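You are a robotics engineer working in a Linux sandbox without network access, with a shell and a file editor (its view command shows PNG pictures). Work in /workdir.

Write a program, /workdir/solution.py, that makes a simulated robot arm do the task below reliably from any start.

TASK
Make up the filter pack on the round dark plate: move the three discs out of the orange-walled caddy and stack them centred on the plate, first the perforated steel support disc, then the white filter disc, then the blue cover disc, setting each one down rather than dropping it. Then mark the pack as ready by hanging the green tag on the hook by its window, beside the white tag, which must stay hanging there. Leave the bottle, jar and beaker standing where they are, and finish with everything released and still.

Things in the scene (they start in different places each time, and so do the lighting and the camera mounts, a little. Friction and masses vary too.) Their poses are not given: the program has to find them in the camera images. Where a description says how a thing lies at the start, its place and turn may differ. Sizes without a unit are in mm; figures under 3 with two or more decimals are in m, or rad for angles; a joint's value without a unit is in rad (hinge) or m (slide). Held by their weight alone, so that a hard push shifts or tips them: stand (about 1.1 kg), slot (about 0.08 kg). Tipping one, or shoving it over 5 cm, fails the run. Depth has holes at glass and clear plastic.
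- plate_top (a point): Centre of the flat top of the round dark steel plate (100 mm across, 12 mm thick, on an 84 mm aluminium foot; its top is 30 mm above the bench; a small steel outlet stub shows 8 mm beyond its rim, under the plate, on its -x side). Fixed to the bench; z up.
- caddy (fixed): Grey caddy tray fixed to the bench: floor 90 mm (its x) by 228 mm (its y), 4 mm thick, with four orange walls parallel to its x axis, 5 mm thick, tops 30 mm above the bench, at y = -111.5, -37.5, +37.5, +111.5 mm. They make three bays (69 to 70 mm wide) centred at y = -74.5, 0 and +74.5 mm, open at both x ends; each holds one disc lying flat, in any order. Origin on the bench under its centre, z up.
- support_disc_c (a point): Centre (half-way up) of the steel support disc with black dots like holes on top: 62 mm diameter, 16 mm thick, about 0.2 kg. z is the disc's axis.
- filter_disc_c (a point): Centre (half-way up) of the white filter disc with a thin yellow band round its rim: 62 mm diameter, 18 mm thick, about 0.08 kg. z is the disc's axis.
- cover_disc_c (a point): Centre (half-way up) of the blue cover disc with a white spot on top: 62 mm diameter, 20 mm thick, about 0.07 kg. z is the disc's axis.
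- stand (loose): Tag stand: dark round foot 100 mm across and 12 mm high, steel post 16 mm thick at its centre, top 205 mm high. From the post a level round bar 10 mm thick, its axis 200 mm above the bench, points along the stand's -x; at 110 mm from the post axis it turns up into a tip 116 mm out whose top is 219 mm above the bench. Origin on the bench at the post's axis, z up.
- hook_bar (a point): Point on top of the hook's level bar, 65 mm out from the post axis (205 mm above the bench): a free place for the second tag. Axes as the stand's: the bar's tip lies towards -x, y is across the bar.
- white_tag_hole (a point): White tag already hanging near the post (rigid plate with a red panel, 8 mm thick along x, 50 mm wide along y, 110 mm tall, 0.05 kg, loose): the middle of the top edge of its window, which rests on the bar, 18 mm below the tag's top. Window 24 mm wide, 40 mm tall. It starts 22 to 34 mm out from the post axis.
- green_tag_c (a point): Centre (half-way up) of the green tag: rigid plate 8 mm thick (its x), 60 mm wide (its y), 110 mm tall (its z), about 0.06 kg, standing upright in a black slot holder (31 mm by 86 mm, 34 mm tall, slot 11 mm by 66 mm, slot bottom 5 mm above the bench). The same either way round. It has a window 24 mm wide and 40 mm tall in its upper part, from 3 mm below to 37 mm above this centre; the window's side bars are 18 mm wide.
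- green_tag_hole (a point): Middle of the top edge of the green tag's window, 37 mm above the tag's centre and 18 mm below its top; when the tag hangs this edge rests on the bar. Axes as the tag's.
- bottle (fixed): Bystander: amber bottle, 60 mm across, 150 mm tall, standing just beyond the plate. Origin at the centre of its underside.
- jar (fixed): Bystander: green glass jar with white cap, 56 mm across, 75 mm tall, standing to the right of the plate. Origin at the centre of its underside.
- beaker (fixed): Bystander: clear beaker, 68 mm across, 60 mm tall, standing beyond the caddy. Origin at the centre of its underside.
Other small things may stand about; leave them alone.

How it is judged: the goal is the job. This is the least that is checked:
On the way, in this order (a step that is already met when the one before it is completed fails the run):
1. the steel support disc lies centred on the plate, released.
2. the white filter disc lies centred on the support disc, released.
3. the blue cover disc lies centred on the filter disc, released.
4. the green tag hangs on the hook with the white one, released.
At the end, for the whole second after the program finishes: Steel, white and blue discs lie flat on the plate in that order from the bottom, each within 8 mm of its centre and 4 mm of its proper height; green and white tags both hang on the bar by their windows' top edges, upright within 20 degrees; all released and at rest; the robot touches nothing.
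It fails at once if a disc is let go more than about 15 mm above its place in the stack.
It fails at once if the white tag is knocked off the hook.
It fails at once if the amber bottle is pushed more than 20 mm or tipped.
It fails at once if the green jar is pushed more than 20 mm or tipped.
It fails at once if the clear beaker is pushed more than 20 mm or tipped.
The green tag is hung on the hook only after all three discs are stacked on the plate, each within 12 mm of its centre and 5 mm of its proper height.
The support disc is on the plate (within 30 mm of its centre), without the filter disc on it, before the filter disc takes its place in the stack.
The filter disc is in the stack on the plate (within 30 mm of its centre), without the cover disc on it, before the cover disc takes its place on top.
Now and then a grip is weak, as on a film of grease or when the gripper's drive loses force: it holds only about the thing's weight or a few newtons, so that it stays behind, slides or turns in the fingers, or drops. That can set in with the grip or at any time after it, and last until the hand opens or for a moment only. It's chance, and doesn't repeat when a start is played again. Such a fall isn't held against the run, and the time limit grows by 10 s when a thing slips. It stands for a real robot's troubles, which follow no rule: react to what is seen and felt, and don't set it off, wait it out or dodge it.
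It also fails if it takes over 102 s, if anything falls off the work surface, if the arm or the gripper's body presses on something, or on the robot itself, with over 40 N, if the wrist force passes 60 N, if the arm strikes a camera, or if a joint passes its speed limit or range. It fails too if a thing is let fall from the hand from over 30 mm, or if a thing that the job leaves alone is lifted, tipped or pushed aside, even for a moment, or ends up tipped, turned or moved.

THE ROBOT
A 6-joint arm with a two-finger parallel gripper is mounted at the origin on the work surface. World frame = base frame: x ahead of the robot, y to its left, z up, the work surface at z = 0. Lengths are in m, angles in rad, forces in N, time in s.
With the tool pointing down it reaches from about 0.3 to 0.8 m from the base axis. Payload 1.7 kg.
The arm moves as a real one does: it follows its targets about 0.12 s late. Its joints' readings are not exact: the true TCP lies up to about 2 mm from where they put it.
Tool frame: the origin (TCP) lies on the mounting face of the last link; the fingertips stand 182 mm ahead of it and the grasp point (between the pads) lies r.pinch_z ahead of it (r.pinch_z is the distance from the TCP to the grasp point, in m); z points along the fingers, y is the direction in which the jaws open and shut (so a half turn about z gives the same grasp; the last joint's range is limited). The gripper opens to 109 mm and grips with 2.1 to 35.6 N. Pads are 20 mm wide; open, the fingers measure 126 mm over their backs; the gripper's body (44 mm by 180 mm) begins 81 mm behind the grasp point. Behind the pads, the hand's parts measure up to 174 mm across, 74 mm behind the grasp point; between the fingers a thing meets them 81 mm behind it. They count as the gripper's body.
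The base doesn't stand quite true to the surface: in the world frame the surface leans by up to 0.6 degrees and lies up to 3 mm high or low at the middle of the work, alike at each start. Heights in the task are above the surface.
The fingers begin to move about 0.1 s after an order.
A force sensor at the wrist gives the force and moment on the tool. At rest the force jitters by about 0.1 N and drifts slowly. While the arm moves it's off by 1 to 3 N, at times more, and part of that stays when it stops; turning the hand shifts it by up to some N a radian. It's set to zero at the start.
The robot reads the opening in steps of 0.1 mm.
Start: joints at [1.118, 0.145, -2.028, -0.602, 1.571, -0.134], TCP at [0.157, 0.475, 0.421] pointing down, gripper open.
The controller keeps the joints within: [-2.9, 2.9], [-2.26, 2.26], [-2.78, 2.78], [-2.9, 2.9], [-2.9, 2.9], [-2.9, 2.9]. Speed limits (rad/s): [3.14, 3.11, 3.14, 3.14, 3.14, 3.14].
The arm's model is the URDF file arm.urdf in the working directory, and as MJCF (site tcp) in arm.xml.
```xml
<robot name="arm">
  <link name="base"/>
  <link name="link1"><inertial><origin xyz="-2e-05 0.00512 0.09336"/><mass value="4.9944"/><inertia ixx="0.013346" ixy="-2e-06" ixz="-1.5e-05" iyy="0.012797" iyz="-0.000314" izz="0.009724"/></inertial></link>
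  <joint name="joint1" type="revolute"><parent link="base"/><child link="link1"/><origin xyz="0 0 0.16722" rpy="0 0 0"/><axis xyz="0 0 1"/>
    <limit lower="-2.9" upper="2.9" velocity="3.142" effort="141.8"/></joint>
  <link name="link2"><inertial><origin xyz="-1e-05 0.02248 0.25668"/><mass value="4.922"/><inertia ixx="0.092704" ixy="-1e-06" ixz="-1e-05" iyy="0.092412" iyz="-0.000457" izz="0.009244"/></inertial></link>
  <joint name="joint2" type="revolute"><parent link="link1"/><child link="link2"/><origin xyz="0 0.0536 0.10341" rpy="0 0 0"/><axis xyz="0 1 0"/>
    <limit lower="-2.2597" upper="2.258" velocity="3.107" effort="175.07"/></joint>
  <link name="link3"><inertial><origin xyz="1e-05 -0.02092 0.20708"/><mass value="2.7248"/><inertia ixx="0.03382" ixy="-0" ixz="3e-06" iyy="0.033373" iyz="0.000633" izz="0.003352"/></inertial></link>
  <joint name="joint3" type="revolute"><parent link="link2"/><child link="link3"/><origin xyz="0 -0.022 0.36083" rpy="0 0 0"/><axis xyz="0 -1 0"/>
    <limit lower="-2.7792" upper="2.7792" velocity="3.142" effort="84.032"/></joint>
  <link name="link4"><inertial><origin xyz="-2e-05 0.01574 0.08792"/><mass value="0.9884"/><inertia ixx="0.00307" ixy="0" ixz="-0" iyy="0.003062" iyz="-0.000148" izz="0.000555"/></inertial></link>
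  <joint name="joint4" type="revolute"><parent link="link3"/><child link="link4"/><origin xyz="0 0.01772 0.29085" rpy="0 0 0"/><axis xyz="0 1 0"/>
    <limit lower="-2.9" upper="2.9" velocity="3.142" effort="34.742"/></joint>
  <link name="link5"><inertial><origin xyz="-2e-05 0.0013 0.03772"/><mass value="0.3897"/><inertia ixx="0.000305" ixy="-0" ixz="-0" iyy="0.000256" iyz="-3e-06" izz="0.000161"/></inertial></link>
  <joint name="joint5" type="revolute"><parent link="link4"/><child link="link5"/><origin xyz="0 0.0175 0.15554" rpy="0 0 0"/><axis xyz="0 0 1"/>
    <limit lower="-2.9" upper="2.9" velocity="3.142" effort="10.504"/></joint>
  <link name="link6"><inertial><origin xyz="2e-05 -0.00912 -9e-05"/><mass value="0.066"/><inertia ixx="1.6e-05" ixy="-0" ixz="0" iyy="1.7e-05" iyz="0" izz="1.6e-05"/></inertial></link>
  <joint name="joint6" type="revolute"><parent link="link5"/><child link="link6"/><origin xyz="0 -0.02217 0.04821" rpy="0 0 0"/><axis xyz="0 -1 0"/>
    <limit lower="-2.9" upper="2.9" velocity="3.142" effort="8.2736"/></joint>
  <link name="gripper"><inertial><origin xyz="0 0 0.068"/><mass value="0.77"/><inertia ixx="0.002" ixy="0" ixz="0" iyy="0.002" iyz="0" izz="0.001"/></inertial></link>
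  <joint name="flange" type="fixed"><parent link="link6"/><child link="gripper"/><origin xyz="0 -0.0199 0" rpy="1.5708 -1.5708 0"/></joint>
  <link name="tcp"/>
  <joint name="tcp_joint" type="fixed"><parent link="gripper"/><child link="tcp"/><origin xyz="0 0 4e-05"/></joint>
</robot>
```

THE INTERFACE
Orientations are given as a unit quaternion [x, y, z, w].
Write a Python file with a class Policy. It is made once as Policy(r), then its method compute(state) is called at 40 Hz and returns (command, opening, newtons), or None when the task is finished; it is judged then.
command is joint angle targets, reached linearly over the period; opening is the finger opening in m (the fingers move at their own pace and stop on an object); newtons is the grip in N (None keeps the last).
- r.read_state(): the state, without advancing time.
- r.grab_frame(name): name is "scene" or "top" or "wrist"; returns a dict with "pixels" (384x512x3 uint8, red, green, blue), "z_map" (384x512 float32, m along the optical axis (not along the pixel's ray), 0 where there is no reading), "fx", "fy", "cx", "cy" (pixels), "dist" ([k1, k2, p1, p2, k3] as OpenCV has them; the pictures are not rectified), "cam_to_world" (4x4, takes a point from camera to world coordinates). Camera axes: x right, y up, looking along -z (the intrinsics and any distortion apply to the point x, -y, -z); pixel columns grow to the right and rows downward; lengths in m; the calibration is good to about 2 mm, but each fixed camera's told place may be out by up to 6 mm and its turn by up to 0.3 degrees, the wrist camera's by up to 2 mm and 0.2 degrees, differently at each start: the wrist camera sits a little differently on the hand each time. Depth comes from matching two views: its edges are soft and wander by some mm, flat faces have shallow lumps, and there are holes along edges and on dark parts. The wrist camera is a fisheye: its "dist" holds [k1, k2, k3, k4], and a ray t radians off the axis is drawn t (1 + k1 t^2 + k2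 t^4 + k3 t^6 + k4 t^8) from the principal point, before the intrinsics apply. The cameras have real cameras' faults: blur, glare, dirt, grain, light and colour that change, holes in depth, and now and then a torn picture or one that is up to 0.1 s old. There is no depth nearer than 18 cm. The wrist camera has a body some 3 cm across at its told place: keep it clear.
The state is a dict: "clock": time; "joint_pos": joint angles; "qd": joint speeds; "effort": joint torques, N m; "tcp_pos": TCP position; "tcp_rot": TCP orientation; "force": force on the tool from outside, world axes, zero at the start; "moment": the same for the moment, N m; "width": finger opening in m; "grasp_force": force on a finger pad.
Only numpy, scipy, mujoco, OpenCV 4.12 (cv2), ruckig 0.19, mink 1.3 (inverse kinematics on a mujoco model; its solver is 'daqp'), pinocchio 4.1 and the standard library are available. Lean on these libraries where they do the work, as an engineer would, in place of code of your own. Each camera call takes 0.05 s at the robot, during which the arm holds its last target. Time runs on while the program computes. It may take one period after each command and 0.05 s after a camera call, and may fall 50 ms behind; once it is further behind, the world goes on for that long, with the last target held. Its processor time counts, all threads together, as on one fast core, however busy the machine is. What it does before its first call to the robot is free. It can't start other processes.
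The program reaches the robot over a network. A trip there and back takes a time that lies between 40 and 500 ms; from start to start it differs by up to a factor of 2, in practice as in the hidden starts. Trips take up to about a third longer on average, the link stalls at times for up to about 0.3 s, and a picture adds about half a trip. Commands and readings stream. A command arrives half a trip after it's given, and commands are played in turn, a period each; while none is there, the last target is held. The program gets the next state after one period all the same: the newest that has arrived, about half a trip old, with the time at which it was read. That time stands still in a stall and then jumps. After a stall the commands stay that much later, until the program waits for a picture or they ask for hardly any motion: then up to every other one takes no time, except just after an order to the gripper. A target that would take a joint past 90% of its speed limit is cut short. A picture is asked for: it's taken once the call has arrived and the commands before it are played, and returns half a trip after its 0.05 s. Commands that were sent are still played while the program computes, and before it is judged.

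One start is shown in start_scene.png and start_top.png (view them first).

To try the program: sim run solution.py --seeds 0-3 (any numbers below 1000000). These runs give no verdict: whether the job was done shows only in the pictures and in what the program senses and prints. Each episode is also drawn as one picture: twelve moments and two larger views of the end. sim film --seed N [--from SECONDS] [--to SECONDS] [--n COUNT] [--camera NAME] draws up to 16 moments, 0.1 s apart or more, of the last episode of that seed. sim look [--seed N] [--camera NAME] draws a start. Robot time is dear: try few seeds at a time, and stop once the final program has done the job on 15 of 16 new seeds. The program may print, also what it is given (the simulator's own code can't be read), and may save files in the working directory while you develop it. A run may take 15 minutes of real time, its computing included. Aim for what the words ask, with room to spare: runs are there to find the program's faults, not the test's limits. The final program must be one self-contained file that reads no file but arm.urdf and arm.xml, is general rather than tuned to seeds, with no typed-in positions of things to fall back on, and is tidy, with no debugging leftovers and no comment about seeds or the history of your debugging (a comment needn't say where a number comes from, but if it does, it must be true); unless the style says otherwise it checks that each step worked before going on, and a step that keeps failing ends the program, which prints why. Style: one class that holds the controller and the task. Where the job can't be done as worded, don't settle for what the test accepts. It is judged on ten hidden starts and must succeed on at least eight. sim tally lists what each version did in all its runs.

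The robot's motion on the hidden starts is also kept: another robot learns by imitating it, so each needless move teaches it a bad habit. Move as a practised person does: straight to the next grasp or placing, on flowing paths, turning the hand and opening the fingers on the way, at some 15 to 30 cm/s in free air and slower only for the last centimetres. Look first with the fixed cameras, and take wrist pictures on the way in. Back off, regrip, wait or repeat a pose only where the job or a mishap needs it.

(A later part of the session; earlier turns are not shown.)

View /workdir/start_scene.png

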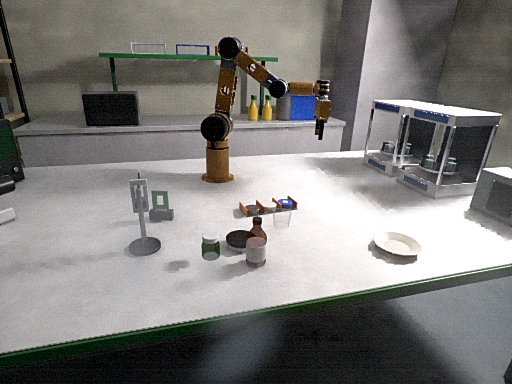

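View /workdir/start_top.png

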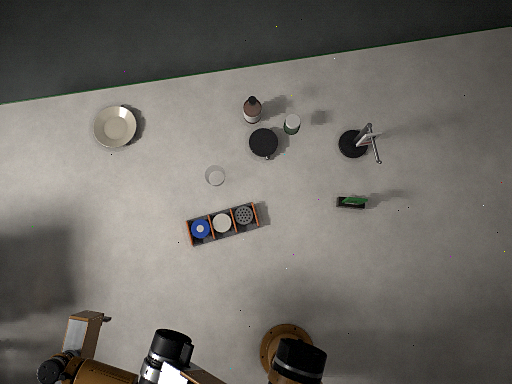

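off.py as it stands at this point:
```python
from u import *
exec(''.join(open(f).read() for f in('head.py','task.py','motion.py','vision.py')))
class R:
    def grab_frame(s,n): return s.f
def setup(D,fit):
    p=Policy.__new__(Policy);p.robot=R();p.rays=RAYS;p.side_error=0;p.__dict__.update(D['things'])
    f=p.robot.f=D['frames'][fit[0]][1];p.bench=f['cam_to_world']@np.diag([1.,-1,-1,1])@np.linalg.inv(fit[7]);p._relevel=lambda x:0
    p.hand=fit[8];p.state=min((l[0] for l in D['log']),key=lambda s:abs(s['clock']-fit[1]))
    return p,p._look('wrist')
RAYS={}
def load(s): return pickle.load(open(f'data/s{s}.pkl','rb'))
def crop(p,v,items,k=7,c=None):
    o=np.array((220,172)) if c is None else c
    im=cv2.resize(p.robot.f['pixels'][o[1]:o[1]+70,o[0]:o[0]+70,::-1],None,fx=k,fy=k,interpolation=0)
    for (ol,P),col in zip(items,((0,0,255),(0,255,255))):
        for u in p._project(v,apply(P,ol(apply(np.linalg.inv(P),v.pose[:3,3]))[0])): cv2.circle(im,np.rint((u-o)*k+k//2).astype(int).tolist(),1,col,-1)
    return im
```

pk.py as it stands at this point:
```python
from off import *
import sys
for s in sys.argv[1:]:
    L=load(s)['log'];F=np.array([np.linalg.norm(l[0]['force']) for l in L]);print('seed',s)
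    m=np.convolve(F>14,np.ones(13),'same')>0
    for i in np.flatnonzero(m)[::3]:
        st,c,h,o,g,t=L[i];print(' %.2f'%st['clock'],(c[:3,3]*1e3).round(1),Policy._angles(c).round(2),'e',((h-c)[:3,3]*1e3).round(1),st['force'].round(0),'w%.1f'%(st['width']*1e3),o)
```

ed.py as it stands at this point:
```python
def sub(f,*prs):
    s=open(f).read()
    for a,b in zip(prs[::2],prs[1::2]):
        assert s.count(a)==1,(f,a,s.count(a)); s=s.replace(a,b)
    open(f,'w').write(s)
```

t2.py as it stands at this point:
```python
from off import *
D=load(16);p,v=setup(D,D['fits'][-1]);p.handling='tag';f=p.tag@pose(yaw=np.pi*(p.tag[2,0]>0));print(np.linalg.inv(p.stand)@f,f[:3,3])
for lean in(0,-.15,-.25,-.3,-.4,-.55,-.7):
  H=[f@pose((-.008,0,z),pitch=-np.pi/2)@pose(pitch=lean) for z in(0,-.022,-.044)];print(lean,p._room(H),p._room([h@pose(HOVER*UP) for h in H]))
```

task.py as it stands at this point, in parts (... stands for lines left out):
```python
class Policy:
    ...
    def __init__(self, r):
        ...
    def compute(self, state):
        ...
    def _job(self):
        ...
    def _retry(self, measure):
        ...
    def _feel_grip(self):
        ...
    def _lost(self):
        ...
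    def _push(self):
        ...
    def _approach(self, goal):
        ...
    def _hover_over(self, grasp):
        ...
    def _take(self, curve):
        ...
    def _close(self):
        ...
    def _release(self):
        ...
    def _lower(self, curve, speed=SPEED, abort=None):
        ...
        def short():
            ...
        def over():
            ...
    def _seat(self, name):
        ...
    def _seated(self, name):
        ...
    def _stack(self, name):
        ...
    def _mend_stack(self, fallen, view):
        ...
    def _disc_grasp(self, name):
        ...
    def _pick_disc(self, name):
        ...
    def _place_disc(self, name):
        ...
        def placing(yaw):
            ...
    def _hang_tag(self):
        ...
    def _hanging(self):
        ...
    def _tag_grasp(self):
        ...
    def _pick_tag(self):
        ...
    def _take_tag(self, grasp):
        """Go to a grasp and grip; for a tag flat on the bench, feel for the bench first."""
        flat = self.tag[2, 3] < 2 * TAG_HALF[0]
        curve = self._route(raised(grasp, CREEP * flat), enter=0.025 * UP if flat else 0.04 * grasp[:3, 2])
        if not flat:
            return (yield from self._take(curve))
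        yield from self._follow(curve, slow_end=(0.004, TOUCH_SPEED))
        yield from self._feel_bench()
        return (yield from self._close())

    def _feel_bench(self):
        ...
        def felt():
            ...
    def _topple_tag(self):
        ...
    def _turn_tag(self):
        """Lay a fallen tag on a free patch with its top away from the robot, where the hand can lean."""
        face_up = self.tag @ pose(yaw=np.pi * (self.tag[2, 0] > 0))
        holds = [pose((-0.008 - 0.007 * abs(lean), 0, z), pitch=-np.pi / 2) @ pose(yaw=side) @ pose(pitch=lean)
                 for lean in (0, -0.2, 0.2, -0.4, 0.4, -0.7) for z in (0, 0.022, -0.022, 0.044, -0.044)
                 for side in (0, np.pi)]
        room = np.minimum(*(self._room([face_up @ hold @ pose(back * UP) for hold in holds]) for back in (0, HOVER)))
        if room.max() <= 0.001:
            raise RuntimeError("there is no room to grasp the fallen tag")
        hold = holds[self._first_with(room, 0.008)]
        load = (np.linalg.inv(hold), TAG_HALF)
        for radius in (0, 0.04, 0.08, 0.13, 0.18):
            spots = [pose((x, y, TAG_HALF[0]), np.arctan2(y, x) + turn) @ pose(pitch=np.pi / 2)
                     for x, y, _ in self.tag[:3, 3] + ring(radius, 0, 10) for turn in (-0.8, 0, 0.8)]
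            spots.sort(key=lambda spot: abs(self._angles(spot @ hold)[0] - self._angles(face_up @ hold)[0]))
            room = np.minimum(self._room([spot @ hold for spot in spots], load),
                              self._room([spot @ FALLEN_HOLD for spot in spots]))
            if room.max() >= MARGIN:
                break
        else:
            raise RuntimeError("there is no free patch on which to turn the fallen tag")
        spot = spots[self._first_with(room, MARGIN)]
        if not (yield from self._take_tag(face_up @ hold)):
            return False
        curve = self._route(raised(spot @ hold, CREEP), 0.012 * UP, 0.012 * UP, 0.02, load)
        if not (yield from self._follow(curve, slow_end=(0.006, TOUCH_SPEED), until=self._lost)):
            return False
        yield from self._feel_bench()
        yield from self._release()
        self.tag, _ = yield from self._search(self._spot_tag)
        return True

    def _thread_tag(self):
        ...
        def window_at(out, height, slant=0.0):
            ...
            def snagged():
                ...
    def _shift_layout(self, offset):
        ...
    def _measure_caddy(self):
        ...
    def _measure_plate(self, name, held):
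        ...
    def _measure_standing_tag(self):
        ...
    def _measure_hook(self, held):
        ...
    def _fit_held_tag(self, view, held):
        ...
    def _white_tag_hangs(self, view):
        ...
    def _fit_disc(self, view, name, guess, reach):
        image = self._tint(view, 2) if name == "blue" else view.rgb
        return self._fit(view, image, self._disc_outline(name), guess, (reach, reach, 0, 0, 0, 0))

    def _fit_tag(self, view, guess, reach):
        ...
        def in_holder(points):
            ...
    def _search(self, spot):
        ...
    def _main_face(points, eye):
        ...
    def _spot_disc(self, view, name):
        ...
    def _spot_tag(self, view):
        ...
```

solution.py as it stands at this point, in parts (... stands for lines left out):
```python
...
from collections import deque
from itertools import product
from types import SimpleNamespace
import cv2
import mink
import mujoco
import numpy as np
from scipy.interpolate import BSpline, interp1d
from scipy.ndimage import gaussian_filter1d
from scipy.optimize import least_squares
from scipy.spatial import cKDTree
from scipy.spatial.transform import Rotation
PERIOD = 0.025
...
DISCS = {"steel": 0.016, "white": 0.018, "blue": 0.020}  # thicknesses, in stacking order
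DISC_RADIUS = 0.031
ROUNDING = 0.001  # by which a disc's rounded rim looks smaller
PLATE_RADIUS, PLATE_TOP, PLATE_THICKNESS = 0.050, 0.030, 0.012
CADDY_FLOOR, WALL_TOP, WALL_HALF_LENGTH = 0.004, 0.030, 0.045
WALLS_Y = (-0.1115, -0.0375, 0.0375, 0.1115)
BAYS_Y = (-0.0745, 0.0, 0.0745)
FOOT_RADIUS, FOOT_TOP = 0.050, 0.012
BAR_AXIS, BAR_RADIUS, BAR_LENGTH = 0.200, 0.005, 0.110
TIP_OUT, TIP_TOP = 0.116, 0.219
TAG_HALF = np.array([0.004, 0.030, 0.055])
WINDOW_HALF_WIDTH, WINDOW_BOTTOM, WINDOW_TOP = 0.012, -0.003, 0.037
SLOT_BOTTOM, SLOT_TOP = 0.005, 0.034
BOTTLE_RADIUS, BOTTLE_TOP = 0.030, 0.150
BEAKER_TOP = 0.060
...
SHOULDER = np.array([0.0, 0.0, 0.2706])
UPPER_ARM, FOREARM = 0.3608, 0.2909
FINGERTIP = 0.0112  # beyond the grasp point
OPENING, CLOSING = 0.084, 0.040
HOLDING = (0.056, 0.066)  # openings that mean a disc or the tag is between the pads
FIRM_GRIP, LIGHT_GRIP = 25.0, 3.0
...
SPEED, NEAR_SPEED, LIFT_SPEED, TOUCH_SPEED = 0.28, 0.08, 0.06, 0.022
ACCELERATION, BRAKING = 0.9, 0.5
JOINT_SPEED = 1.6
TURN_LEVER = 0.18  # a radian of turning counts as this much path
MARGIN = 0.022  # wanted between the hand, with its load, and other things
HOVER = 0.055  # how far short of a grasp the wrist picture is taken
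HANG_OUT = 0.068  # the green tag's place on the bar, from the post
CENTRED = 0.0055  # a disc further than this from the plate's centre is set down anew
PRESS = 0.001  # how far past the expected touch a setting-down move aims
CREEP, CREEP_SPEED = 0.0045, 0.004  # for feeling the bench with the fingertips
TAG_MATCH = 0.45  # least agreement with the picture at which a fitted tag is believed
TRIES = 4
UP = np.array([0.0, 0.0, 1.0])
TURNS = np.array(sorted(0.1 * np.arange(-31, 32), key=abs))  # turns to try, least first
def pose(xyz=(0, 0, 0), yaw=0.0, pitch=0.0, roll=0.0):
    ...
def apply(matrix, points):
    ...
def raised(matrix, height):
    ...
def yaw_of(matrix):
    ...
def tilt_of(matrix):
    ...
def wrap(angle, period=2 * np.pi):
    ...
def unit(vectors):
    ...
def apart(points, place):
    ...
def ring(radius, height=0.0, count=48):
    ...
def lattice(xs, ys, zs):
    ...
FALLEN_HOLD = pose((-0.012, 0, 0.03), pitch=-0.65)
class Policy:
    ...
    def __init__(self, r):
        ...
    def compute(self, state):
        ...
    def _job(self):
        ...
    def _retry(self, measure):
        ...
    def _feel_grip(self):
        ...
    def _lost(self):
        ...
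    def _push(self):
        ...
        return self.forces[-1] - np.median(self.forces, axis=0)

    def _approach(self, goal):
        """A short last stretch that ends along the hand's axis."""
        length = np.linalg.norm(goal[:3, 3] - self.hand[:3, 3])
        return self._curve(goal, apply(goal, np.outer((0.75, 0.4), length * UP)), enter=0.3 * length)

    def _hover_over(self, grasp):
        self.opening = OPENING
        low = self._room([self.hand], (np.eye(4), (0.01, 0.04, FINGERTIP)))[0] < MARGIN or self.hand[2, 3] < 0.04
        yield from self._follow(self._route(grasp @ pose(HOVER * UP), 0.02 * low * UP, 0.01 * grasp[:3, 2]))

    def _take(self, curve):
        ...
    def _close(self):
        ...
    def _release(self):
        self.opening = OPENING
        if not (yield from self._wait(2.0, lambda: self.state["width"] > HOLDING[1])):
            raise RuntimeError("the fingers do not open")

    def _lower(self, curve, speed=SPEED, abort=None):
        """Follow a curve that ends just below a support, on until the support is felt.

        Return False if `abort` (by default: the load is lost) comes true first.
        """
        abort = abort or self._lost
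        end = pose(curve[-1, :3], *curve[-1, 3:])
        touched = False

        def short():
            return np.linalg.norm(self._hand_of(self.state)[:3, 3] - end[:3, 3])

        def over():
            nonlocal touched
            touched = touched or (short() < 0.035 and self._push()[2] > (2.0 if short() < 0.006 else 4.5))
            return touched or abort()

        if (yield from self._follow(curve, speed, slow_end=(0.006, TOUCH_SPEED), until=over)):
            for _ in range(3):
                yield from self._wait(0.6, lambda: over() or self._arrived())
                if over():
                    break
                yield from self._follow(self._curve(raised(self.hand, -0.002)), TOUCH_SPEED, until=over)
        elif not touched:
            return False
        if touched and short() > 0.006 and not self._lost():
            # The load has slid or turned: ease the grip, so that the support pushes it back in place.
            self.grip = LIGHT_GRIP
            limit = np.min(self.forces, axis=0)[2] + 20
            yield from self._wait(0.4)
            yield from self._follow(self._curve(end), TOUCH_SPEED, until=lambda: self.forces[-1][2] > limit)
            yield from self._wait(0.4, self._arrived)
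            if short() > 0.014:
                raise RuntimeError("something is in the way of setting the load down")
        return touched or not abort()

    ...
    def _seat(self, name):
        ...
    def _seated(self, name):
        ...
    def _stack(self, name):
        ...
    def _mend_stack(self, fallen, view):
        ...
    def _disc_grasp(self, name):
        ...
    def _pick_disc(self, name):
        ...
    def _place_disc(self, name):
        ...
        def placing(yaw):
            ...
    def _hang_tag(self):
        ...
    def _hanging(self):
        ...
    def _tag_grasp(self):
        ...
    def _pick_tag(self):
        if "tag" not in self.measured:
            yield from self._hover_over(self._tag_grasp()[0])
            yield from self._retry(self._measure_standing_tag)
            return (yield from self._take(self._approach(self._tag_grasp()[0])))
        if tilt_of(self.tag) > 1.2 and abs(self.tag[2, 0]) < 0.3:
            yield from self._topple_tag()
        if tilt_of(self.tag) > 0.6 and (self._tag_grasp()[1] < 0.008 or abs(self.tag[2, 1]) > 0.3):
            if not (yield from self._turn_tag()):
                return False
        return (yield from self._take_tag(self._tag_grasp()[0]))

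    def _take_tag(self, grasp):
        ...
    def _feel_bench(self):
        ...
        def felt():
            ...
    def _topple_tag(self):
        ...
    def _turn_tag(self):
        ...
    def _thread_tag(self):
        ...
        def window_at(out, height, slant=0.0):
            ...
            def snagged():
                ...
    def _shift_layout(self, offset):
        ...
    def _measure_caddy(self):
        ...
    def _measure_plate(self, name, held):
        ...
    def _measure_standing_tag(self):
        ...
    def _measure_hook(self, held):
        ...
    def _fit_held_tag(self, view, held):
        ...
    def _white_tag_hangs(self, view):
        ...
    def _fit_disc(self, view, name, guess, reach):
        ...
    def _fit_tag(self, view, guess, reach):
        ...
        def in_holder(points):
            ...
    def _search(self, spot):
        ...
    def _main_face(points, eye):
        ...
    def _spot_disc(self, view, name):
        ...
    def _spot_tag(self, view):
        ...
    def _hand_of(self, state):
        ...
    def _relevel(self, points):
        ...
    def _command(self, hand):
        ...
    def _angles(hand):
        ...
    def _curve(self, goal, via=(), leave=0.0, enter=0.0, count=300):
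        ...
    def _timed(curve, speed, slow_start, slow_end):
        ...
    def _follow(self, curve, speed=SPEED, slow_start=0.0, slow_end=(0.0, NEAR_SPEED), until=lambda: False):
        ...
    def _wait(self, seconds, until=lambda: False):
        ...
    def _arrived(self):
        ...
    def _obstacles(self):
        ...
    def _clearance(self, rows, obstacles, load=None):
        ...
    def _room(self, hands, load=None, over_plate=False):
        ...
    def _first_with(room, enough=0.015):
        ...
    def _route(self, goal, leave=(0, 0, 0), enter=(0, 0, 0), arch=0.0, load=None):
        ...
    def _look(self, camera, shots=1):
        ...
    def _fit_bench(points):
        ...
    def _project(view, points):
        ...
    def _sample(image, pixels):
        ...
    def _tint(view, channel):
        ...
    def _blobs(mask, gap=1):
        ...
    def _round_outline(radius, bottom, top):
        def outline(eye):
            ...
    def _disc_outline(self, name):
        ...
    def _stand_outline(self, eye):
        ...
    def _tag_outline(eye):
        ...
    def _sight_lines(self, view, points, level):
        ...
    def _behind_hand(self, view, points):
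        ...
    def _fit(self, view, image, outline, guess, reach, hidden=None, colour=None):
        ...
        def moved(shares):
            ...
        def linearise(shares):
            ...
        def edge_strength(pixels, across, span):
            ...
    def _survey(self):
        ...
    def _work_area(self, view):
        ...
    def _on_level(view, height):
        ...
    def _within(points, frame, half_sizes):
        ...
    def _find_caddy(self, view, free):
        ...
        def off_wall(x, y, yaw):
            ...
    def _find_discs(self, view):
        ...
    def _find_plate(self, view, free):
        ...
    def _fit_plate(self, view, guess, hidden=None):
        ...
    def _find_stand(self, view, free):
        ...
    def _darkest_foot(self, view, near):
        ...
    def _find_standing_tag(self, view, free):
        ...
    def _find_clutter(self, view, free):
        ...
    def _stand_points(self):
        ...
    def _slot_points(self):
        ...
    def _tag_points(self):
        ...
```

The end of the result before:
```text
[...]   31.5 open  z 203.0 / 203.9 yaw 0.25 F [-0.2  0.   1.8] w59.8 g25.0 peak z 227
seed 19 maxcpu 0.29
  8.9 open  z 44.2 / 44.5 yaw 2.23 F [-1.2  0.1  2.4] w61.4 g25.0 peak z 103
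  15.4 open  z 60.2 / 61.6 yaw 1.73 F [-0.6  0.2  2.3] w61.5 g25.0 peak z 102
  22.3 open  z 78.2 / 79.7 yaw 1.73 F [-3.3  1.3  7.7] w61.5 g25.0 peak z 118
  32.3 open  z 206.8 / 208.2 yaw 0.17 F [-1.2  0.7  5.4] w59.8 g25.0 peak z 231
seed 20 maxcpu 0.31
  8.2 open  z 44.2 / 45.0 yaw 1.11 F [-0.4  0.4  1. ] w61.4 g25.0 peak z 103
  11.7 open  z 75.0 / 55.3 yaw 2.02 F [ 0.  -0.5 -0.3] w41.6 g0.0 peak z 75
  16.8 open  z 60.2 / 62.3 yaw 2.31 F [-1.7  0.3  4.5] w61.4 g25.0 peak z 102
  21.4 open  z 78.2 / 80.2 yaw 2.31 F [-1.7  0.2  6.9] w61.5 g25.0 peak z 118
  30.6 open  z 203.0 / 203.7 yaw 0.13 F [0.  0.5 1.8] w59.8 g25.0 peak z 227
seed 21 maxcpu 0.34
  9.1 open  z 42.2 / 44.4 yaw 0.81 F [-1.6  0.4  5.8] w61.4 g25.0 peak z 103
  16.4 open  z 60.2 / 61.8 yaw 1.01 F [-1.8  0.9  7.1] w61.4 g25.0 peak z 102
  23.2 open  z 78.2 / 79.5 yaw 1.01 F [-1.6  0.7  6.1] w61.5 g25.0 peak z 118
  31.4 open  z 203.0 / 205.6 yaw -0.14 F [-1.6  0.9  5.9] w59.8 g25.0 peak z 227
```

```bash
cd /workdir; cat > gr.py <<'E'
from off import *
import sys
for s in sys.argv[1:]:
    L=load(s)['log'];print('seed',s);last=None
    for st,c,h,o,g,t in L:
        k=(round(st['width']*1e3,1),round(st['grasp_force']))
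        if o<.05 and k[0]<63 and k!=last: print(' %.2f'%st['clock'],k,'z%.0f'%(h[2,3]*1e3),end=';')
        last=k
    print()
E
python gr.py 18 19; python pk.py 18 21; python - <<'E'
from ed import sub
sub('task.py','''        image = self._tint(view, 2) if name == "blue" else view.rgb
        return self._fit(view, image, self._disc_outline(name), guess, (reach, reach, 0, 0, 0, 0))
''','''        colour = np.clip(self._tint(view, 2) / 0.2, 0, 1) if name == "blue" else None
        return self._fit(view, view.rgb, self._disc_outline(name), guess, (reach, reach, 0, 0, 0, 0), colour=colour)
''',"for back in (0, HOVER)","for back in (0, 0.03)","0.025 * UP if flat else 0.04 * grasp[:3, 2]","0.025 * (UP if flat else grasp[:3, 2])")
E
cat > t2.py <<'E'
from off import *
for s in list(range(1,22))+[24]:
    D=load(s)
    for f in D['fits']:
        if 'round' in f[6] and abs(f[3][2,3]-.074)<1e-5:
            p,v=setup(D,f);g=p._seat('blue');o=lambda r:(round(r[1],2).item(),((r[0]-g)[:3,3]@p.hand[:3,:2]*1e3).round(1).tolist())
            print(s,o(p._fit(v,p._tint(v,2),p._disc_outline('blue'),g,(.012,.012,0,0,0,0))),o(p._fit_disc(v,'blue',g,.012)))
E
python t2.py
```

```text
seed 18
 4.87 (61.5, 25) z19; 4.89 (61.4, 25) z19; 12.26 (61.5, 25) z19; 12.28 (61.4, 25) z19; 12.76 (61.6, 11) z43; 12.78 (61.7, 7) z48; 12.81 (61.7, 6) z52; 12.86 (61.3, 25) z61; 19.32 (61.5, 25) z20; 19.92 (61.5, 19) z63; 19.94 (61.7, 8) z67; 19.97 (61.9, 5) z71; 19.99 (61.9, 4) z75; 20.02 (61.4, 25) z79; 20.04 (61.3, 25) z82; 22.67 (61.9, 3) z84; 27.77 (60.6, 0) z96; 27.79 (59.8, 25) z96;
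seed 19
 4.42 (61.5, 25) z19; 4.44 (61.4, 25) z19; 12.41 (61.5, 25) z19; 19.12 (61.5, 25) z19; 27.69 (60.6, 1) z96; 27.72 (59.8, 25) z96; 29.09 (59.8, 19) z219; 29.12 (59.9, 8) z220; 29.14 (59.9, 5) z222; 29.17 (59.9, 4) z223; 29.19 (59.8, 25) z224;
seed 18
 15.71 [528.3 -20.2  61.1] [1.97 0.   0.  ] e [0.3 0.2 5.3] [ 0. -0. -1.] w61.3 0.04
 15.78 [528.3 -20.2  60.4] [1.97 0.   0.  ] e [0.3 0.2 4.3] [-3.  1.  6.] w61.3 0.04
 15.86 [528.3 -20.2  60.4] [1.97 0.   0.  ] e [ 1.5 -0.1  4.2] [-4.  0. 16.] w61.3 0.084
 15.93 [528.3 -20.2  60.4] [1.97 0.   0.  ] e [ 2.5 -0.3  4.3] [-5. -0. 23.] w61.3 0.084
 16.01 [528.3 -20.2  60.4] [1.97 0.   0.  ] e [ 3.  -0.4  4.3] [-5. -0. 26.] w61.3 0.084
 16.08 [528.3 -20.2  60.5] [ 1.97 -0.    0.  ] e [ 2.2 -0.2  2.7] [0. 0. 0.] w66.5 0.084
 16.37 [528.3 -20.2  62.1] [ 1.97 -0.    0.  ] e [ 0.7 -0.1 -1.2] [ 0. -0.  0.] w83.9 0.084
 22.49 [528.3 -20.2  79.5] [1.97 0.   0.  ] e [ 0.1 -0.   5.2] [ 0. -0. -0.] w61.3 0.04
 22.57 [528.3 -20.2  79.5] [1.97 0.   0.  ] e [ 1.3 -0.3  5. ] [-2. -0. 12.] w61.3 0.04
 22.64 [528.3 -20.2  79.5] [1.97 0.   0.  ] e [ 2.4 -0.5  5. ] [-4.  0. 20.] w61.3 0.04
 22.72 [528.3 -20.2  79.5] [1.97 0.   0.  ] e [ 1.9 -0.4  3. ] [ 1. -0.  5.] w61.9 0.04
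 22.79 [528.3 -20.2  79.5] [1.97 0.   0.  ] e [ 1.7 -0.3  1.8] [2. 0. 6.] w61.9 0.04
seed 21
 9.01 [ 432.7 -102.5   42.2] [0.81 0.   0.  ] e [-0.  -0.1  2.1] [ 0.  0. -2.] w61.4 0.04
 9.08 [ 432.7 -102.5   42.2] [0.81 0.   0.  ] e [ 0.4 -0.3  2.2] [-1.  0.  3.] w61.4 0.04
 9.16 [ 432.7 -102.5   42.2] [0.81 0.   0.  ] e [ 1.2 -0.6  2.1] [-3.  2. 14.] w61.4 0.084
 9.23 [ 432.7 -102.5   42.2] [0.81 0.   0.  ] e [ 1.8 -0.8  2.2] [-3.  2. 16.] w61.4 0.084
 9.31 [ 432.7 -102.5   42.2] [0.81 0.   0.  ] e [ 1.7 -0.9  1.9] [ 0. -0. -0.] w62.5 0.084
 9.55 [ 432.7 -102.5   42.6] [0.81 0.   0.  ] e [ 1.2 -0.7  0.7] [0. 0. 0.] w83.5 0.084
1 (0.67, [-0.7, -0.5]) (0.71, [-1.1, -0.2])
2 (0.71, [1.8, -0.6]) (0.6, [1.9, -0.5])
3 (0.67, [-0.7, -2.3]) (0.55, [0.2, -2.3])
3 (0.83, [-4.3, -1.5]) (0.72, [-4.1, -1.4])
4 (0.51, [2.2, -1.0]) (0.57, [3.2, -1.3])
5 (0.45, [3.0, -2.1]) (0.55, [3.4, -1.7])
5 (0.47, [2.7, -2.2]) (0.67, [3.2, -1.4])
6 (0.7, [-1.2, -2.6]) (0.5, [-0.6, -2.2])
7 (0.77, [-1.0, -0.8]) (0.49, [0.2, -1.0])
8 (0.75, [-0.1, -1.7]) (0.56, [1.5, -1.7])
9 (0.72, [-0.5, -1.4]) (0.81, [-0.5, -1.9])
10 (0.79, [-1.3, -1.0]) (0.55, [-0.6, -0.9])
11 (0.72, [-1.2, -1.7]) (0.61, [-0.9, -1.9])
12 (0.77, [-0.1, -1.3]) (0.55, [1.5, -2.0])
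13 (0.58, [1.7, -2.6]) (0.55, [2.8, -2.9])
14 (0.69, [-0.1, -1.6]) (0.58, [1.4, -2.4])
15 (0.45, [0.5, 0.6]) (0.5, [0.7, 0.4])
16 (0.63, [-0.1, -0.7]) (0.59, [0.8, -1.2])
17 (0.48, [0.8, -2.1]) (0.54, [-0.1, -1.1])
18 (0.63, [-0.6, -0.9]) (0.59, [0.5, -1.7])
19 (0.75, [-1.0, -0.4]) (0.51, [0.1, -0.3])
20 (0.61, [-2.4, -0.8]) (0.58, [-1.5, -1.0])
21 (0.38, [-1.0, -1.1]) (0.53, [-0.8, -0.8])
24 (0.65, [-0.6, -0.5]) (0.61, [0.5, -0.3])
```

```bash
cd /workdir; python - <<'E'
from ed import sub
sub('task.py',"self._wait(0.6, lambda: over() or self._arrived())\n                if over():\n","XX\n","yield from XX\n","if (yield from self._wait(0.5, over)):\n",
"        return touched or not abort()\n","""        if touched:  # stop pressing
            self._command(raised(self.hand, np.clip(self._hand_of(self.state)[2, 3] - PRESS - self.hand[2, 3], 0, 0.005)))
        return touched or not abort()
""",
"""        self.opening = OPENING
        low = self._room([self.hand], (np.eye(4), (0.01, 0.04, FINGERTIP)))[0] < MARGIN or self.hand[2, 3] < 0.04
        yield from self._follow(self._route(grasp @ pose(HOVER * UP), 0.02 * low * UP, 0.01 * grasp[:3, 2]))
""","""        yield from self._follow(self._route(grasp @ pose(HOVER * UP), leave, 0.01 * grasp[:3, 2]))
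""","def _hover_over(self, grasp):","def _hover_over(self, grasp, leave=(0, 0, 0)):","self._hover_over(self._tag_grasp()[0])","self._hover_over(self._tag_grasp()[0], 0.02 * UP)")
E
cat head.py task.py motion.py vision.py > solution.py; wc -l solution.py; awk 'length>120{print FNR": "length}' solution.py; sed -n 1,470p solution.py
```

```text
1296 solution.py
255: 122
494: 123
527: 133
659: 123
"""Stack three filter discs on the plate, then hang the green tag on the hook.

The top camera gives the layout; wrist pictures on the way in refine it, by fitting the outlines of
the known shapes to the edges in the picture.

Poses are 4x4 matrices in the bench frame: the world frame, levelled on the measured work surface.
The hand's frame has its origin at the grasp point, z towards the wrist, y along the jaws' travel
and x towards the wrist camera. Units are m, rad, s and N.
"""
from collections import deque
from itertools import product
from types import SimpleNamespace

import cv2
import mink
import mujoco
import numpy as np
from scipy.interpolate import BSpline, interp1d
from scipy.ndimage import gaussian_filter1d
from scipy.optimize import least_squares
from scipy.spatial import cKDTree
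from scipy.spatial.transform import Rotation

PERIOD = 0.025

# The things.
DISCS = {"steel": 0.016, "white": 0.018, "blue": 0.020}  # thicknesses, in stacking order
DISC_RADIUS = 0.031
ROUNDING = 0.001  # by which a disc's rounded rim looks smaller
PLATE_RADIUS, PLATE_TOP, PLATE_THICKNESS = 0.050, 0.030, 0.012
CADDY_FLOOR, WALL_TOP, WALL_HALF_LENGTH = 0.004, 0.030, 0.045
WALLS_Y = (-0.1115, -0.0375, 0.0375, 0.1115)
BAYS_Y = (-0.0745, 0.0, 0.0745)
FOOT_RADIUS, FOOT_TOP = 0.050, 0.012
BAR_AXIS, BAR_RADIUS, BAR_LENGTH = 0.200, 0.005, 0.110
TIP_OUT, TIP_TOP = 0.116, 0.219
TAG_HALF = np.array([0.004, 0.030, 0.055])
WINDOW_HALF_WIDTH, WINDOW_BOTTOM, WINDOW_TOP = 0.012, -0.003, 0.037
SLOT_BOTTOM, SLOT_TOP = 0.005, 0.034
BOTTLE_RADIUS, BOTTLE_TOP = 0.030, 0.150
BEAKER_TOP = 0.060

# The robot.
SHOULDER = np.array([0.0, 0.0, 0.2706])
UPPER_ARM, FOREARM = 0.3608, 0.2909
FINGERTIP = 0.0112  # beyond the grasp point
OPENING, CLOSING = 0.084, 0.040
HOLDING = (0.056, 0.066)  # openings that mean a disc or the tag is between the pads
FIRM_GRIP, LIGHT_GRIP = 25.0, 3.0

# The motion.
SPEED, NEAR_SPEED, LIFT_SPEED, TOUCH_SPEED = 0.28, 0.08, 0.06, 0.022
ACCELERATION, BRAKING = 0.9, 0.5
JOINT_SPEED = 1.6
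TURN_LEVER = 0.18  # a radian of turning counts as this much path
MARGIN = 0.022  # wanted between the hand, with its load, and other things
HOVER = 0.055  # how far short of a grasp the wrist picture is taken
HANG_OUT = 0.068  # the green tag's place on the bar, from the post
CENTRED = 0.0055  # a disc further than this from the plate's centre is set down anew
PRESS = 0.001  # how far past the expected touch a setting-down move aims
CREEP, CREEP_SPEED = 0.0045, 0.004  # for feeling the bench with the fingertips
TAG_MATCH = 0.45  # least agreement with the picture at which a fitted tag is believed
TRIES = 4

UP = np.array([0.0, 0.0, 1.0])
TURNS = np.array(sorted(0.1 * np.arange(-31, 32), key=abs))  # turns to try, least first


def pose(xyz=(0, 0, 0), yaw=0.0, pitch=0.0, roll=0.0):
    matrix = np.eye(4)
    matrix[:3, :3] = Rotation.from_euler("ZYX", [yaw, pitch, roll]).as_matrix()
    matrix[:3, 3] = xyz
    return matrix


def apply(matrix, points):
    return np.asarray(points) @ matrix[:3, :3].T + matrix[:3, 3]


def raised(matrix, height):
    return pose((0, 0, height)) @ matrix


def yaw_of(matrix):
    """Heading of a pose, read from its y axis so that it holds at any pitch."""
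    return np.arctan2(-matrix[0, 1], matrix[1, 1])


def tilt_of(matrix):
    return np.arccos(np.clip(matrix[2, 2], -1, 1))


def wrap(angle, period=2 * np.pi):
    return (angle + period / 2) % period - period / 2


def unit(vectors):
    return vectors / (np.linalg.norm(vectors, axis=-1, keepdims=True) + 1e-12)


def apart(points, place):
    """Level distance of points from a place."""
    return np.hypot(points[..., 0] - place[0], points[..., 1] - place[1])


def ring(radius, height=0.0, count=48):
    angles = np.linspace(0, 2 * np.pi, count, endpoint=False)
    return np.c_[radius * np.cos(angles), radius * np.sin(angles), np.full(count, height)]


def lattice(xs, ys, zs):
    return np.array(list(product(xs, ys, zs)), float)


# The hand on a tag that lies with its -x face up: leaning so that it both clears the bench and can hang the tag.
FALLEN_HOLD = pose((-0.012, 0, 0.03), pitch=-0.65)


class Policy:
    """The controller and the task. The task is a generator that yields once per control period."""

    def __init__(self, r):
        cv2.setNumThreads(1)
        self.robot = r
        model = mujoco.MjModel.from_xml_path("arm.xml")
        self.arm = mink.Configuration(model)
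        self.tcp_task = mink.FrameTask("tcp", "site", position_cost=1.0, orientation_cost=0.3)
        self.limits = [mink.ConfigurationLimit(model, min_distance_from_limits=0.04),
                       mink.VelocityLimit(model, {model.joint(i).name: 2.4 for i in range(model.njnt)})]
        self.hand_on_tcp = pose((0, 0, r.pinch_z), roll=np.pi)
        self.bench, self.bench_points, self.rays = np.eye(4), [], {}
        self.state = r.read_state()
        self.arm.update(self.state["joint_pos"])
        self.hand = self._hand_of(self.state)
        self.forces = deque([self.state["force"]], maxlen=30)
        self.handling = None
        self.firm_width, self.slipped = None, False
        self.side_error = 0.0  # of the wrist camera's told place, along the jaws
        self.measured = set()  # what the wrist camera has measured so far
        self.opening, self.grip = OPENING, FIRM_GRIP
        self.steps = self._job()

    def compute(self, state):
        self.state = state
        self.forces.append(state["force"])
        self._feel_grip()
        try:
            next(self.steps)
        except StopIteration:
            return None
        except RuntimeError as error:
            print(f"Stopped: {error}")
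            return None
        return self.arm.q, self.opening, self.grip

    # ------------------------------------------------------------------ the job

    def _job(self):
        yield from self._retry(self._survey)
        for name in DISCS:
            yield from self._stack(name)
        yield from self._hang_tag()
        print("Done: the discs are stacked and the green tag hangs on the hook.")

    def _retry(self, measure):
        """Take a measurement once the arm is still, repeating it if a picture is not good enough."""
        yield from self._wait(0.8, self._arrived)
        for _ in range(TRIES):
            try:
                return measure()
            except LookupError as error:
                reason = error
            yield
        raise RuntimeError(reason)

    # ------------------------------------------------------------------ gripping and setting down

    def _feel_grip(self):
        """Note whether the present grip is weak, or has given way at any time."""
        firm = self.state["grasp_force"] > 0.9 * FIRM_GRIP
        if self.opening == OPENING:
            self.firm_width, self.slipped = None, False
        elif self.firm_width is None:
            self.firm_width, self.slipped = self.state["width"] if firm else None, not firm
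        elif not firm or abs(self.state["width"] - self.firm_width) > 0.00025:
            self.slipped = True

    def _lost(self):
        return self.state["width"] < HOLDING[0]

    def _push(self):
        """The force on the hand, over what it has been lately."""
        return self.forces[-1] - np.median(self.forces, axis=0)

    def _approach(self, goal):
        """A short last stretch that ends along the hand's axis."""
        length = np.linalg.norm(goal[:3, 3] - self.hand[:3, 3])
        return self._curve(goal, apply(goal, np.outer((0.75, 0.4), length * UP)), enter=0.3 * length)

    def _hover_over(self, grasp, leave=(0, 0, 0)):
        yield from self._follow(self._route(grasp @ pose(HOVER * UP), leave, 0.01 * grasp[:3, 2]))

    def _take(self, curve):
        """Go along the curve and grip at its end; return whether something of the right size is held."""
        yield from self._follow(curve, slow_end=(0.012, NEAR_SPEED), until=lambda: self._push()[2] > 10)
        if self._push()[2] > 10:
            yield from self._follow(self._curve(raised(self._hand_of(self.state), 0.001)))
        return (yield from self._close())

    def _close(self):
        self.opening, self.grip = CLOSING, FIRM_GRIP
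        yield from self._wait(1.6, lambda: self._lost() or (
            self.state["grasp_force"] > 1.0 and self.state["width"] < HOLDING[1]))
        return HOLDING[0] < self.state["width"] < HOLDING[1]

    def _release(self):
        self.opening = OPENING
        if not (yield from self._wait(2.0, lambda: self.state["width"] > HOLDING[1])):
            raise RuntimeError("the fingers do not open")

    def _lower(self, curve, speed=SPEED, abort=None):
        """Follow a curve that ends just below a support, on until the support is felt.

        Return False if `abort` (by default: the load is lost) comes true first.
        """
        abort = abort or self._lost
        end = pose(curve[-1, :3], *curve[-1, 3:])
        touched = False

        def short():
            return np.linalg.norm(self._hand_of(self.state)[:3, 3] - end[:3, 3])

        def over():
            nonlocal touched
            touched = touched or (short() < 0.035 and self._push()[2] > (2.0 if short() < 0.006 else 4.5))
            return touched or abort()

        if (yield from self._follow(curve, speed, slow_end=(0.006, TOUCH_SPEED), until=over)):
            for _ in range(3):
                if (yield from self._wait(0.5, over)):
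                    break
                yield from self._follow(self._curve(raised(self.hand, -0.002)), TOUCH_SPEED, until=over)
        elif not touched:
            return False
        if touched and short() > 0.006 and not self._lost():
            # The load has slid or turned: ease the grip, so that the support pushes it back in place.
            self.grip = LIGHT_GRIP
            limit = np.min(self.forces, axis=0)[2] + 20
            yield from self._wait(0.4)
            yield from self._follow(self._curve(end), TOUCH_SPEED, until=lambda: self.forces[-1][2] > limit)
            yield from self._wait(0.4, self._arrived)
            if short() > 0.014:
                raise RuntimeError("something is in the way of setting the load down")
        if touched:  # stop pressing
            self._command(raised(self.hand, np.clip(self._hand_of(self.state)[2, 3] - PRESS - self.hand[2, 3], 0, 0.005)))
        return touched or not abort()

    # ------------------------------------------------------------------ the discs

    def _seat(self, name):
        """The disc's proper pose in the stack."""
        below = list(DISCS.values())[:list(DISCS).index(name)]
        return raised(self.plate, sum(below) + DISCS[name] / 2)

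    def _seated(self, name):
        disc, seat = self.discs[name], self._seat(name)
        return apart(disc[:, 3], seat[:, 3]) < CENTRED and abs(disc[2, 3] - seat[2, 3]) < 0.005 and tilt_of(disc) < 0.1

    def _stack(self, name):
        for _ in range(TRIES):
            self.handling = name
            if (yield from self._pick_disc(name)) and (yield from self._place_disc(name)):
                return
            print(f"The {name} disc is not where it should be; looking for it.")
            yield from self._release()
            self.discs[name], view = yield from self._search(lambda view: self._spot_disc(view, name))
            if self._seated(name):
                return
            yield from self._mend_stack(name, view)
        raise RuntimeError(f"the {name} disc could not be stacked")

    def _mend_stack(self, fallen, view):
        """Centre the top of the stack again if the fallen disc has knocked it aside."""
        index = list(DISCS).index(fallen)
        if index and 2 * DISC_RADIUS < apart(self.discs[fallen][:, 3], self.plate[:, 3]) < 0.15:
            name = list(DISCS)[index - 1]
            disc, found = self._fit_disc(view, name, self.discs[name], 0.018)
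            if found > 0.6 and apart(disc[:, 3], self.plate[:, 3]) > CENTRED:
                self.discs[name] = disc
                yield from self._stack(name)

    def _disc_grasp(self, name):
        """A grasp across the disc with the fingertips just above its underside."""
        disc = self.discs[name]
        depth = pose((0, 0, 0.004 + FINGERTIP - DISCS[name] / 2))
        if tilt_of(disc) < 0.1:
            in_caddy = self._within(disc[:3, 3], self.caddy, (0.06, 0.115, 0.03))
            yaw = yaw_of(self.caddy) + np.pi / 2 if in_caddy else yaw_of(self.hand)
            grasps = [pose(disc[:3, 3], yaw + turn) @ depth for turn in TURNS]
        else:
            downhill, tilt = np.arctan2(disc[1, 2], disc[0, 2]), tilt_of(disc)
            grasps = [pose(disc[:3, 3], downhill, tilt - lean) @ pose(yaw=side + turn) @ depth
                      for lean in (0, tilt / 2) for turn in TURNS[:7]
                      for side in sorted((0, np.pi), key=lambda s: abs(wrap(downhill + s - yaw_of(self.hand))))]
        room = self._room(grasps, over_plate=tilt_of(disc) < 0.1 and disc[2, 3] > self._seat(name)[2, 3] - 0.005)
        if room.max() <= 0:
            raise RuntimeError(f"there is no room to grasp the {name} disc")
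        return grasps[self._first_with(room)]

    def _pick_disc(self, name):
        if "caddy" in self.measured:
            grasp = self._disc_grasp(name)
            far = apart(grasp[:, 3], self.hand[:, 3]) > 0.06
            curve = self._route(grasp, 0.018 * far * UP, 0.03 * grasp[:3, 2], 0.015 * far)
        else:
            yield from self._hover_over(self._disc_grasp(name))
            yield from self._retry(self._measure_caddy)
            curve = self._approach(self._disc_grasp(name))
        return (yield from self._take(curve))

    def _place_disc(self, name):
        """Carry the held disc to the stack; return whether it is then seen to lie there."""
        held = np.linalg.inv(self.hand) @ self.discs[name]
        held = pose(held[:3, 3] * (1, 0, 1), pitch=np.arctan2(held[0, 2], held[2, 2]))
        load = (held, (0.9 * DISC_RADIUS, 0.9 * DISC_RADIUS, DISCS[name] / 2))

        def placing(yaw):
            return raised(self._seat(name), -PRESS) @ pose(yaw=yaw) @ np.linalg.inv(held)

        yaws = yaw_of(self.hand) + TURNS
        yaw = yaws[self._first_with(self._room([placing(yaw) for yaw in yaws], over_plate=True))]
        if "plate" in self.measured:
            curve = self._route(placing(yaw), 0.03 * UP, 0.02 * UP, 0.02, load)
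        else:
            curve = self._route(raised(placing(yaw), 0.03), 0.03 * UP, 0.01 * UP, 0.02, load)
            if not (yield from self._follow(curve, until=self._lost)):
                return False
            yield from self._wait(0.8, self._arrived)
            if self._lost():
                return False
            held = yield from self._retry(lambda: self._measure_plate(name, held))
            curve = self._approach(placing(yaw))
        if not (yield from self._lower(curve)):
            return False
        yield from self._release()
        self.discs[name], found = self._fit_disc(self._look("wrist"), name, self._seat(name), 0.012)
        return found > 0.35 and self._seated(name)

    # ------------------------------------------------------------------ the tag

    def _hang_tag(self):
        self.handling = "tag"
        for _ in range(TRIES):
            if (yield from self._pick_tag()) and (yield from self._thread_tag()):
                return
            print("The green tag is not where it should be; looking for it.")
            yield from self._release()
            self.tag, _ = yield from self._search(self._spot_tag)
            self.measured.add("tag")
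            if self._hanging():
                yield from self._wait(1.5)
                return
        raise RuntimeError("the green tag could not be hung")

    def _hanging(self):
        x, y, z = apply(np.linalg.inv(self.stand) @ self.tag, WINDOW_TOP * UP)
        return (-BAR_LENGTH < x < 0 and abs(y) < WINDOW_HALF_WIDTH
                and abs(z - BAR_AXIS - BAR_RADIUS) < 0.008 and tilt_of(self.tag) < 0.25)

    def _tag_grasp(self):
        """A grasp across the tag's width from which it can be hung, and the room it has.

        The hand leans back where the hook overhangs the tag, and where the tag has fallen over.
        """
        if tilt_of(self.tag) < 1.2:
            holds = [pose((0, 0, z), pitch=lean) for z, lean in (
                (0.036, 0), (0.043, 0), (0.043, -0.2), (0.04, -0.35), (0.04, -0.5), (0.04, -0.65), (0.04, -0.8))]
        else:
            holds = [FALLEN_HOLD]
        grasps = [self.tag @ pose(yaw=side) @ hold for side in (0, np.pi) for hold in holds]
        room = np.min([self._room(grasps), self._room([raised(grasp, 0.033) for grasp in grasps]),
                       self._room([grasp @ pose(HOVER * UP) for grasp in grasps])], axis=0)
        best = self._first_with(room, 0.012)
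        return grasps[best], room[best]

    def _pick_tag(self):
        if "tag" not in self.measured:
            yield from self._hover_over(self._tag_grasp()[0], 0.02 * UP)
            yield from self._retry(self._measure_standing_tag)
            return (yield from self._take(self._approach(self._tag_grasp()[0])))
        if tilt_of(self.tag) > 1.2 and abs(self.tag[2, 0]) < 0.3:
            yield from self._topple_tag()
        if tilt_of(self.tag) > 0.6 and (self._tag_grasp()[1] < 0.008 or abs(self.tag[2, 1]) > 0.3):
            if not (yield from self._turn_tag()):
                return False
        return (yield from self._take_tag(self._tag_grasp()[0]))

    def _take_tag(self, grasp):
        """Go to a grasp and grip; for a tag flat on the bench, feel for the bench first."""
        flat = self.tag[2, 3] < 2 * TAG_HALF[0]
        curve = self._route(raised(grasp, CREEP * flat), enter=0.025 * (UP if flat else grasp[:3, 2]))
        if not flat:
            return (yield from self._take(curve))
        yield from self._follow(curve, slow_end=(0.004, TOUCH_SPEED))
        yield from self._feel_bench()
        return (yield from self._close())

    def _feel_bench(self):
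        """Creep down until the bench is felt, then rise just off it."""
        def felt():
            return self._push()[2] > 1.5

        if (yield from self._follow(self._curve(raised(self.hand, -2 * CREEP)), CREEP_SPEED, until=felt)):
            yield from self._wait(0.3, felt)
        rise = self._hand_of(self.state)[2, 3] + 0.0012 - self.hand[2, 3]
        yield from self._follow(self._curve(raised(self.hand, rise)))

    def _topple_tag(self):
        """Push over a tag that has come to stand on the wrong edge, with the inside of a finger."""
        top = self._tag_points()[:, 2].max()
        facing = np.arctan2(self.tag[1, 0], self.tag[0, 0])
        astride = [pose((*self.tag[:2, 3], top), facing + side) for side in (-np.pi / 2, np.pi / 2)]
        hand = astride[self._first_with(self._room(astride))]
        pushed = [hand @ pose((0, side * (OPENING / 2 + 0.018), 0)) for side in (-1, 1)]
        yield from self._follow(self._route(hand, enter=0.025 * UP))
        freer = np.argmax(self._room([raised(end, 0.015 - top) for end in pushed]))
        yield from self._follow(self._curve(pushed[freer]), NEAR_SPEED)
        self.tag, _ = yield from self._search(self._spot_tag)

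    def _turn_tag(self):
        """Lay a fallen tag on a free patch with its top away from the robot, where the hand can lean."""
        face_up = self.tag @ pose(yaw=np.pi * (self.tag[2, 0] > 0))
        holds = [pose((-0.008 - 0.007 * abs(lean), 0, z), pitch=-np.pi / 2) @ pose(yaw=side) @ pose(pitch=lean)
                 for lean in (0, -0.2, 0.2, -0.4, 0.4, -0.7) for z in (0, 0.022, -0.022, 0.044, -0.044)
                 for side in (0, np.pi)]
        room = np.minimum(*(self._room([face_up @ hold @ pose(back * UP) for hold in holds]) for back in (0, 0.03)))
        if room.max() <= 0.001:
            raise RuntimeError("there is no room to grasp the fallen tag")
        hold = holds[self._first_with(room, 0.008)]
        load = (np.linalg.inv(hold), TAG_HALF)
        for radius in (0, 0.04, 0.08, 0.13, 0.18):
            spots = [pose((x, y, TAG_HALF[0]), np.arctan2(y, x) + turn) @ pose(pitch=np.pi / 2)
                     for x, y, _ in self.tag[:3, 3] + ring(radius, 0, 10) for turn in (-0.8, 0, 0.8)]
            spots.sort(key=lambda spot: abs(self._angles(spot @ hold)[0] - self._angles(face_up @ hold)[0]))
            room = np.minimum(self._room([spot @ hold for spot in spots], load),
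                              self._room([spot @ FALLEN_HOLD for spot in spots]))
            if room.max() >= MARGIN:
                break
        else:
            raise RuntimeError("there is no free patch on which to turn the fallen tag")
        spot = spots[self._first_with(room, MARGIN)]
        if not (yield from self._take_tag(face_up @ hold)):
            return False
        curve = self._route(raised(spot @ hold, CREEP), 0.012 * UP, 0.012 * UP, 0.02, load)
        if not (yield from self._follow(curve, slow_end=(0.006, TOUCH_SPEED), until=self._lost)):
            return False
        yield from self._feel_bench()
        yield from self._release()
        self.tag, _ = yield from self._search(self._spot_tag)
        return True

    def _thread_tag(self):
        """Pass the held tag's window over the hook's tip; return whether it is then seen to hang."""
        held = np.linalg.inv(self.hand) @ self.tag
        held[1, 3] = 0
        window = (WINDOW_TOP + WINDOW_BOTTOM) / 2
        passing = (TIP_TOP + BAR_AXIS - BAR_RADIUS) / 2 + 0.001
        resting = BAR_AXIS + BAR_RADIUS - (WINDOW_TOP - window)

        def window_at(out, height, slant=0.0):
```

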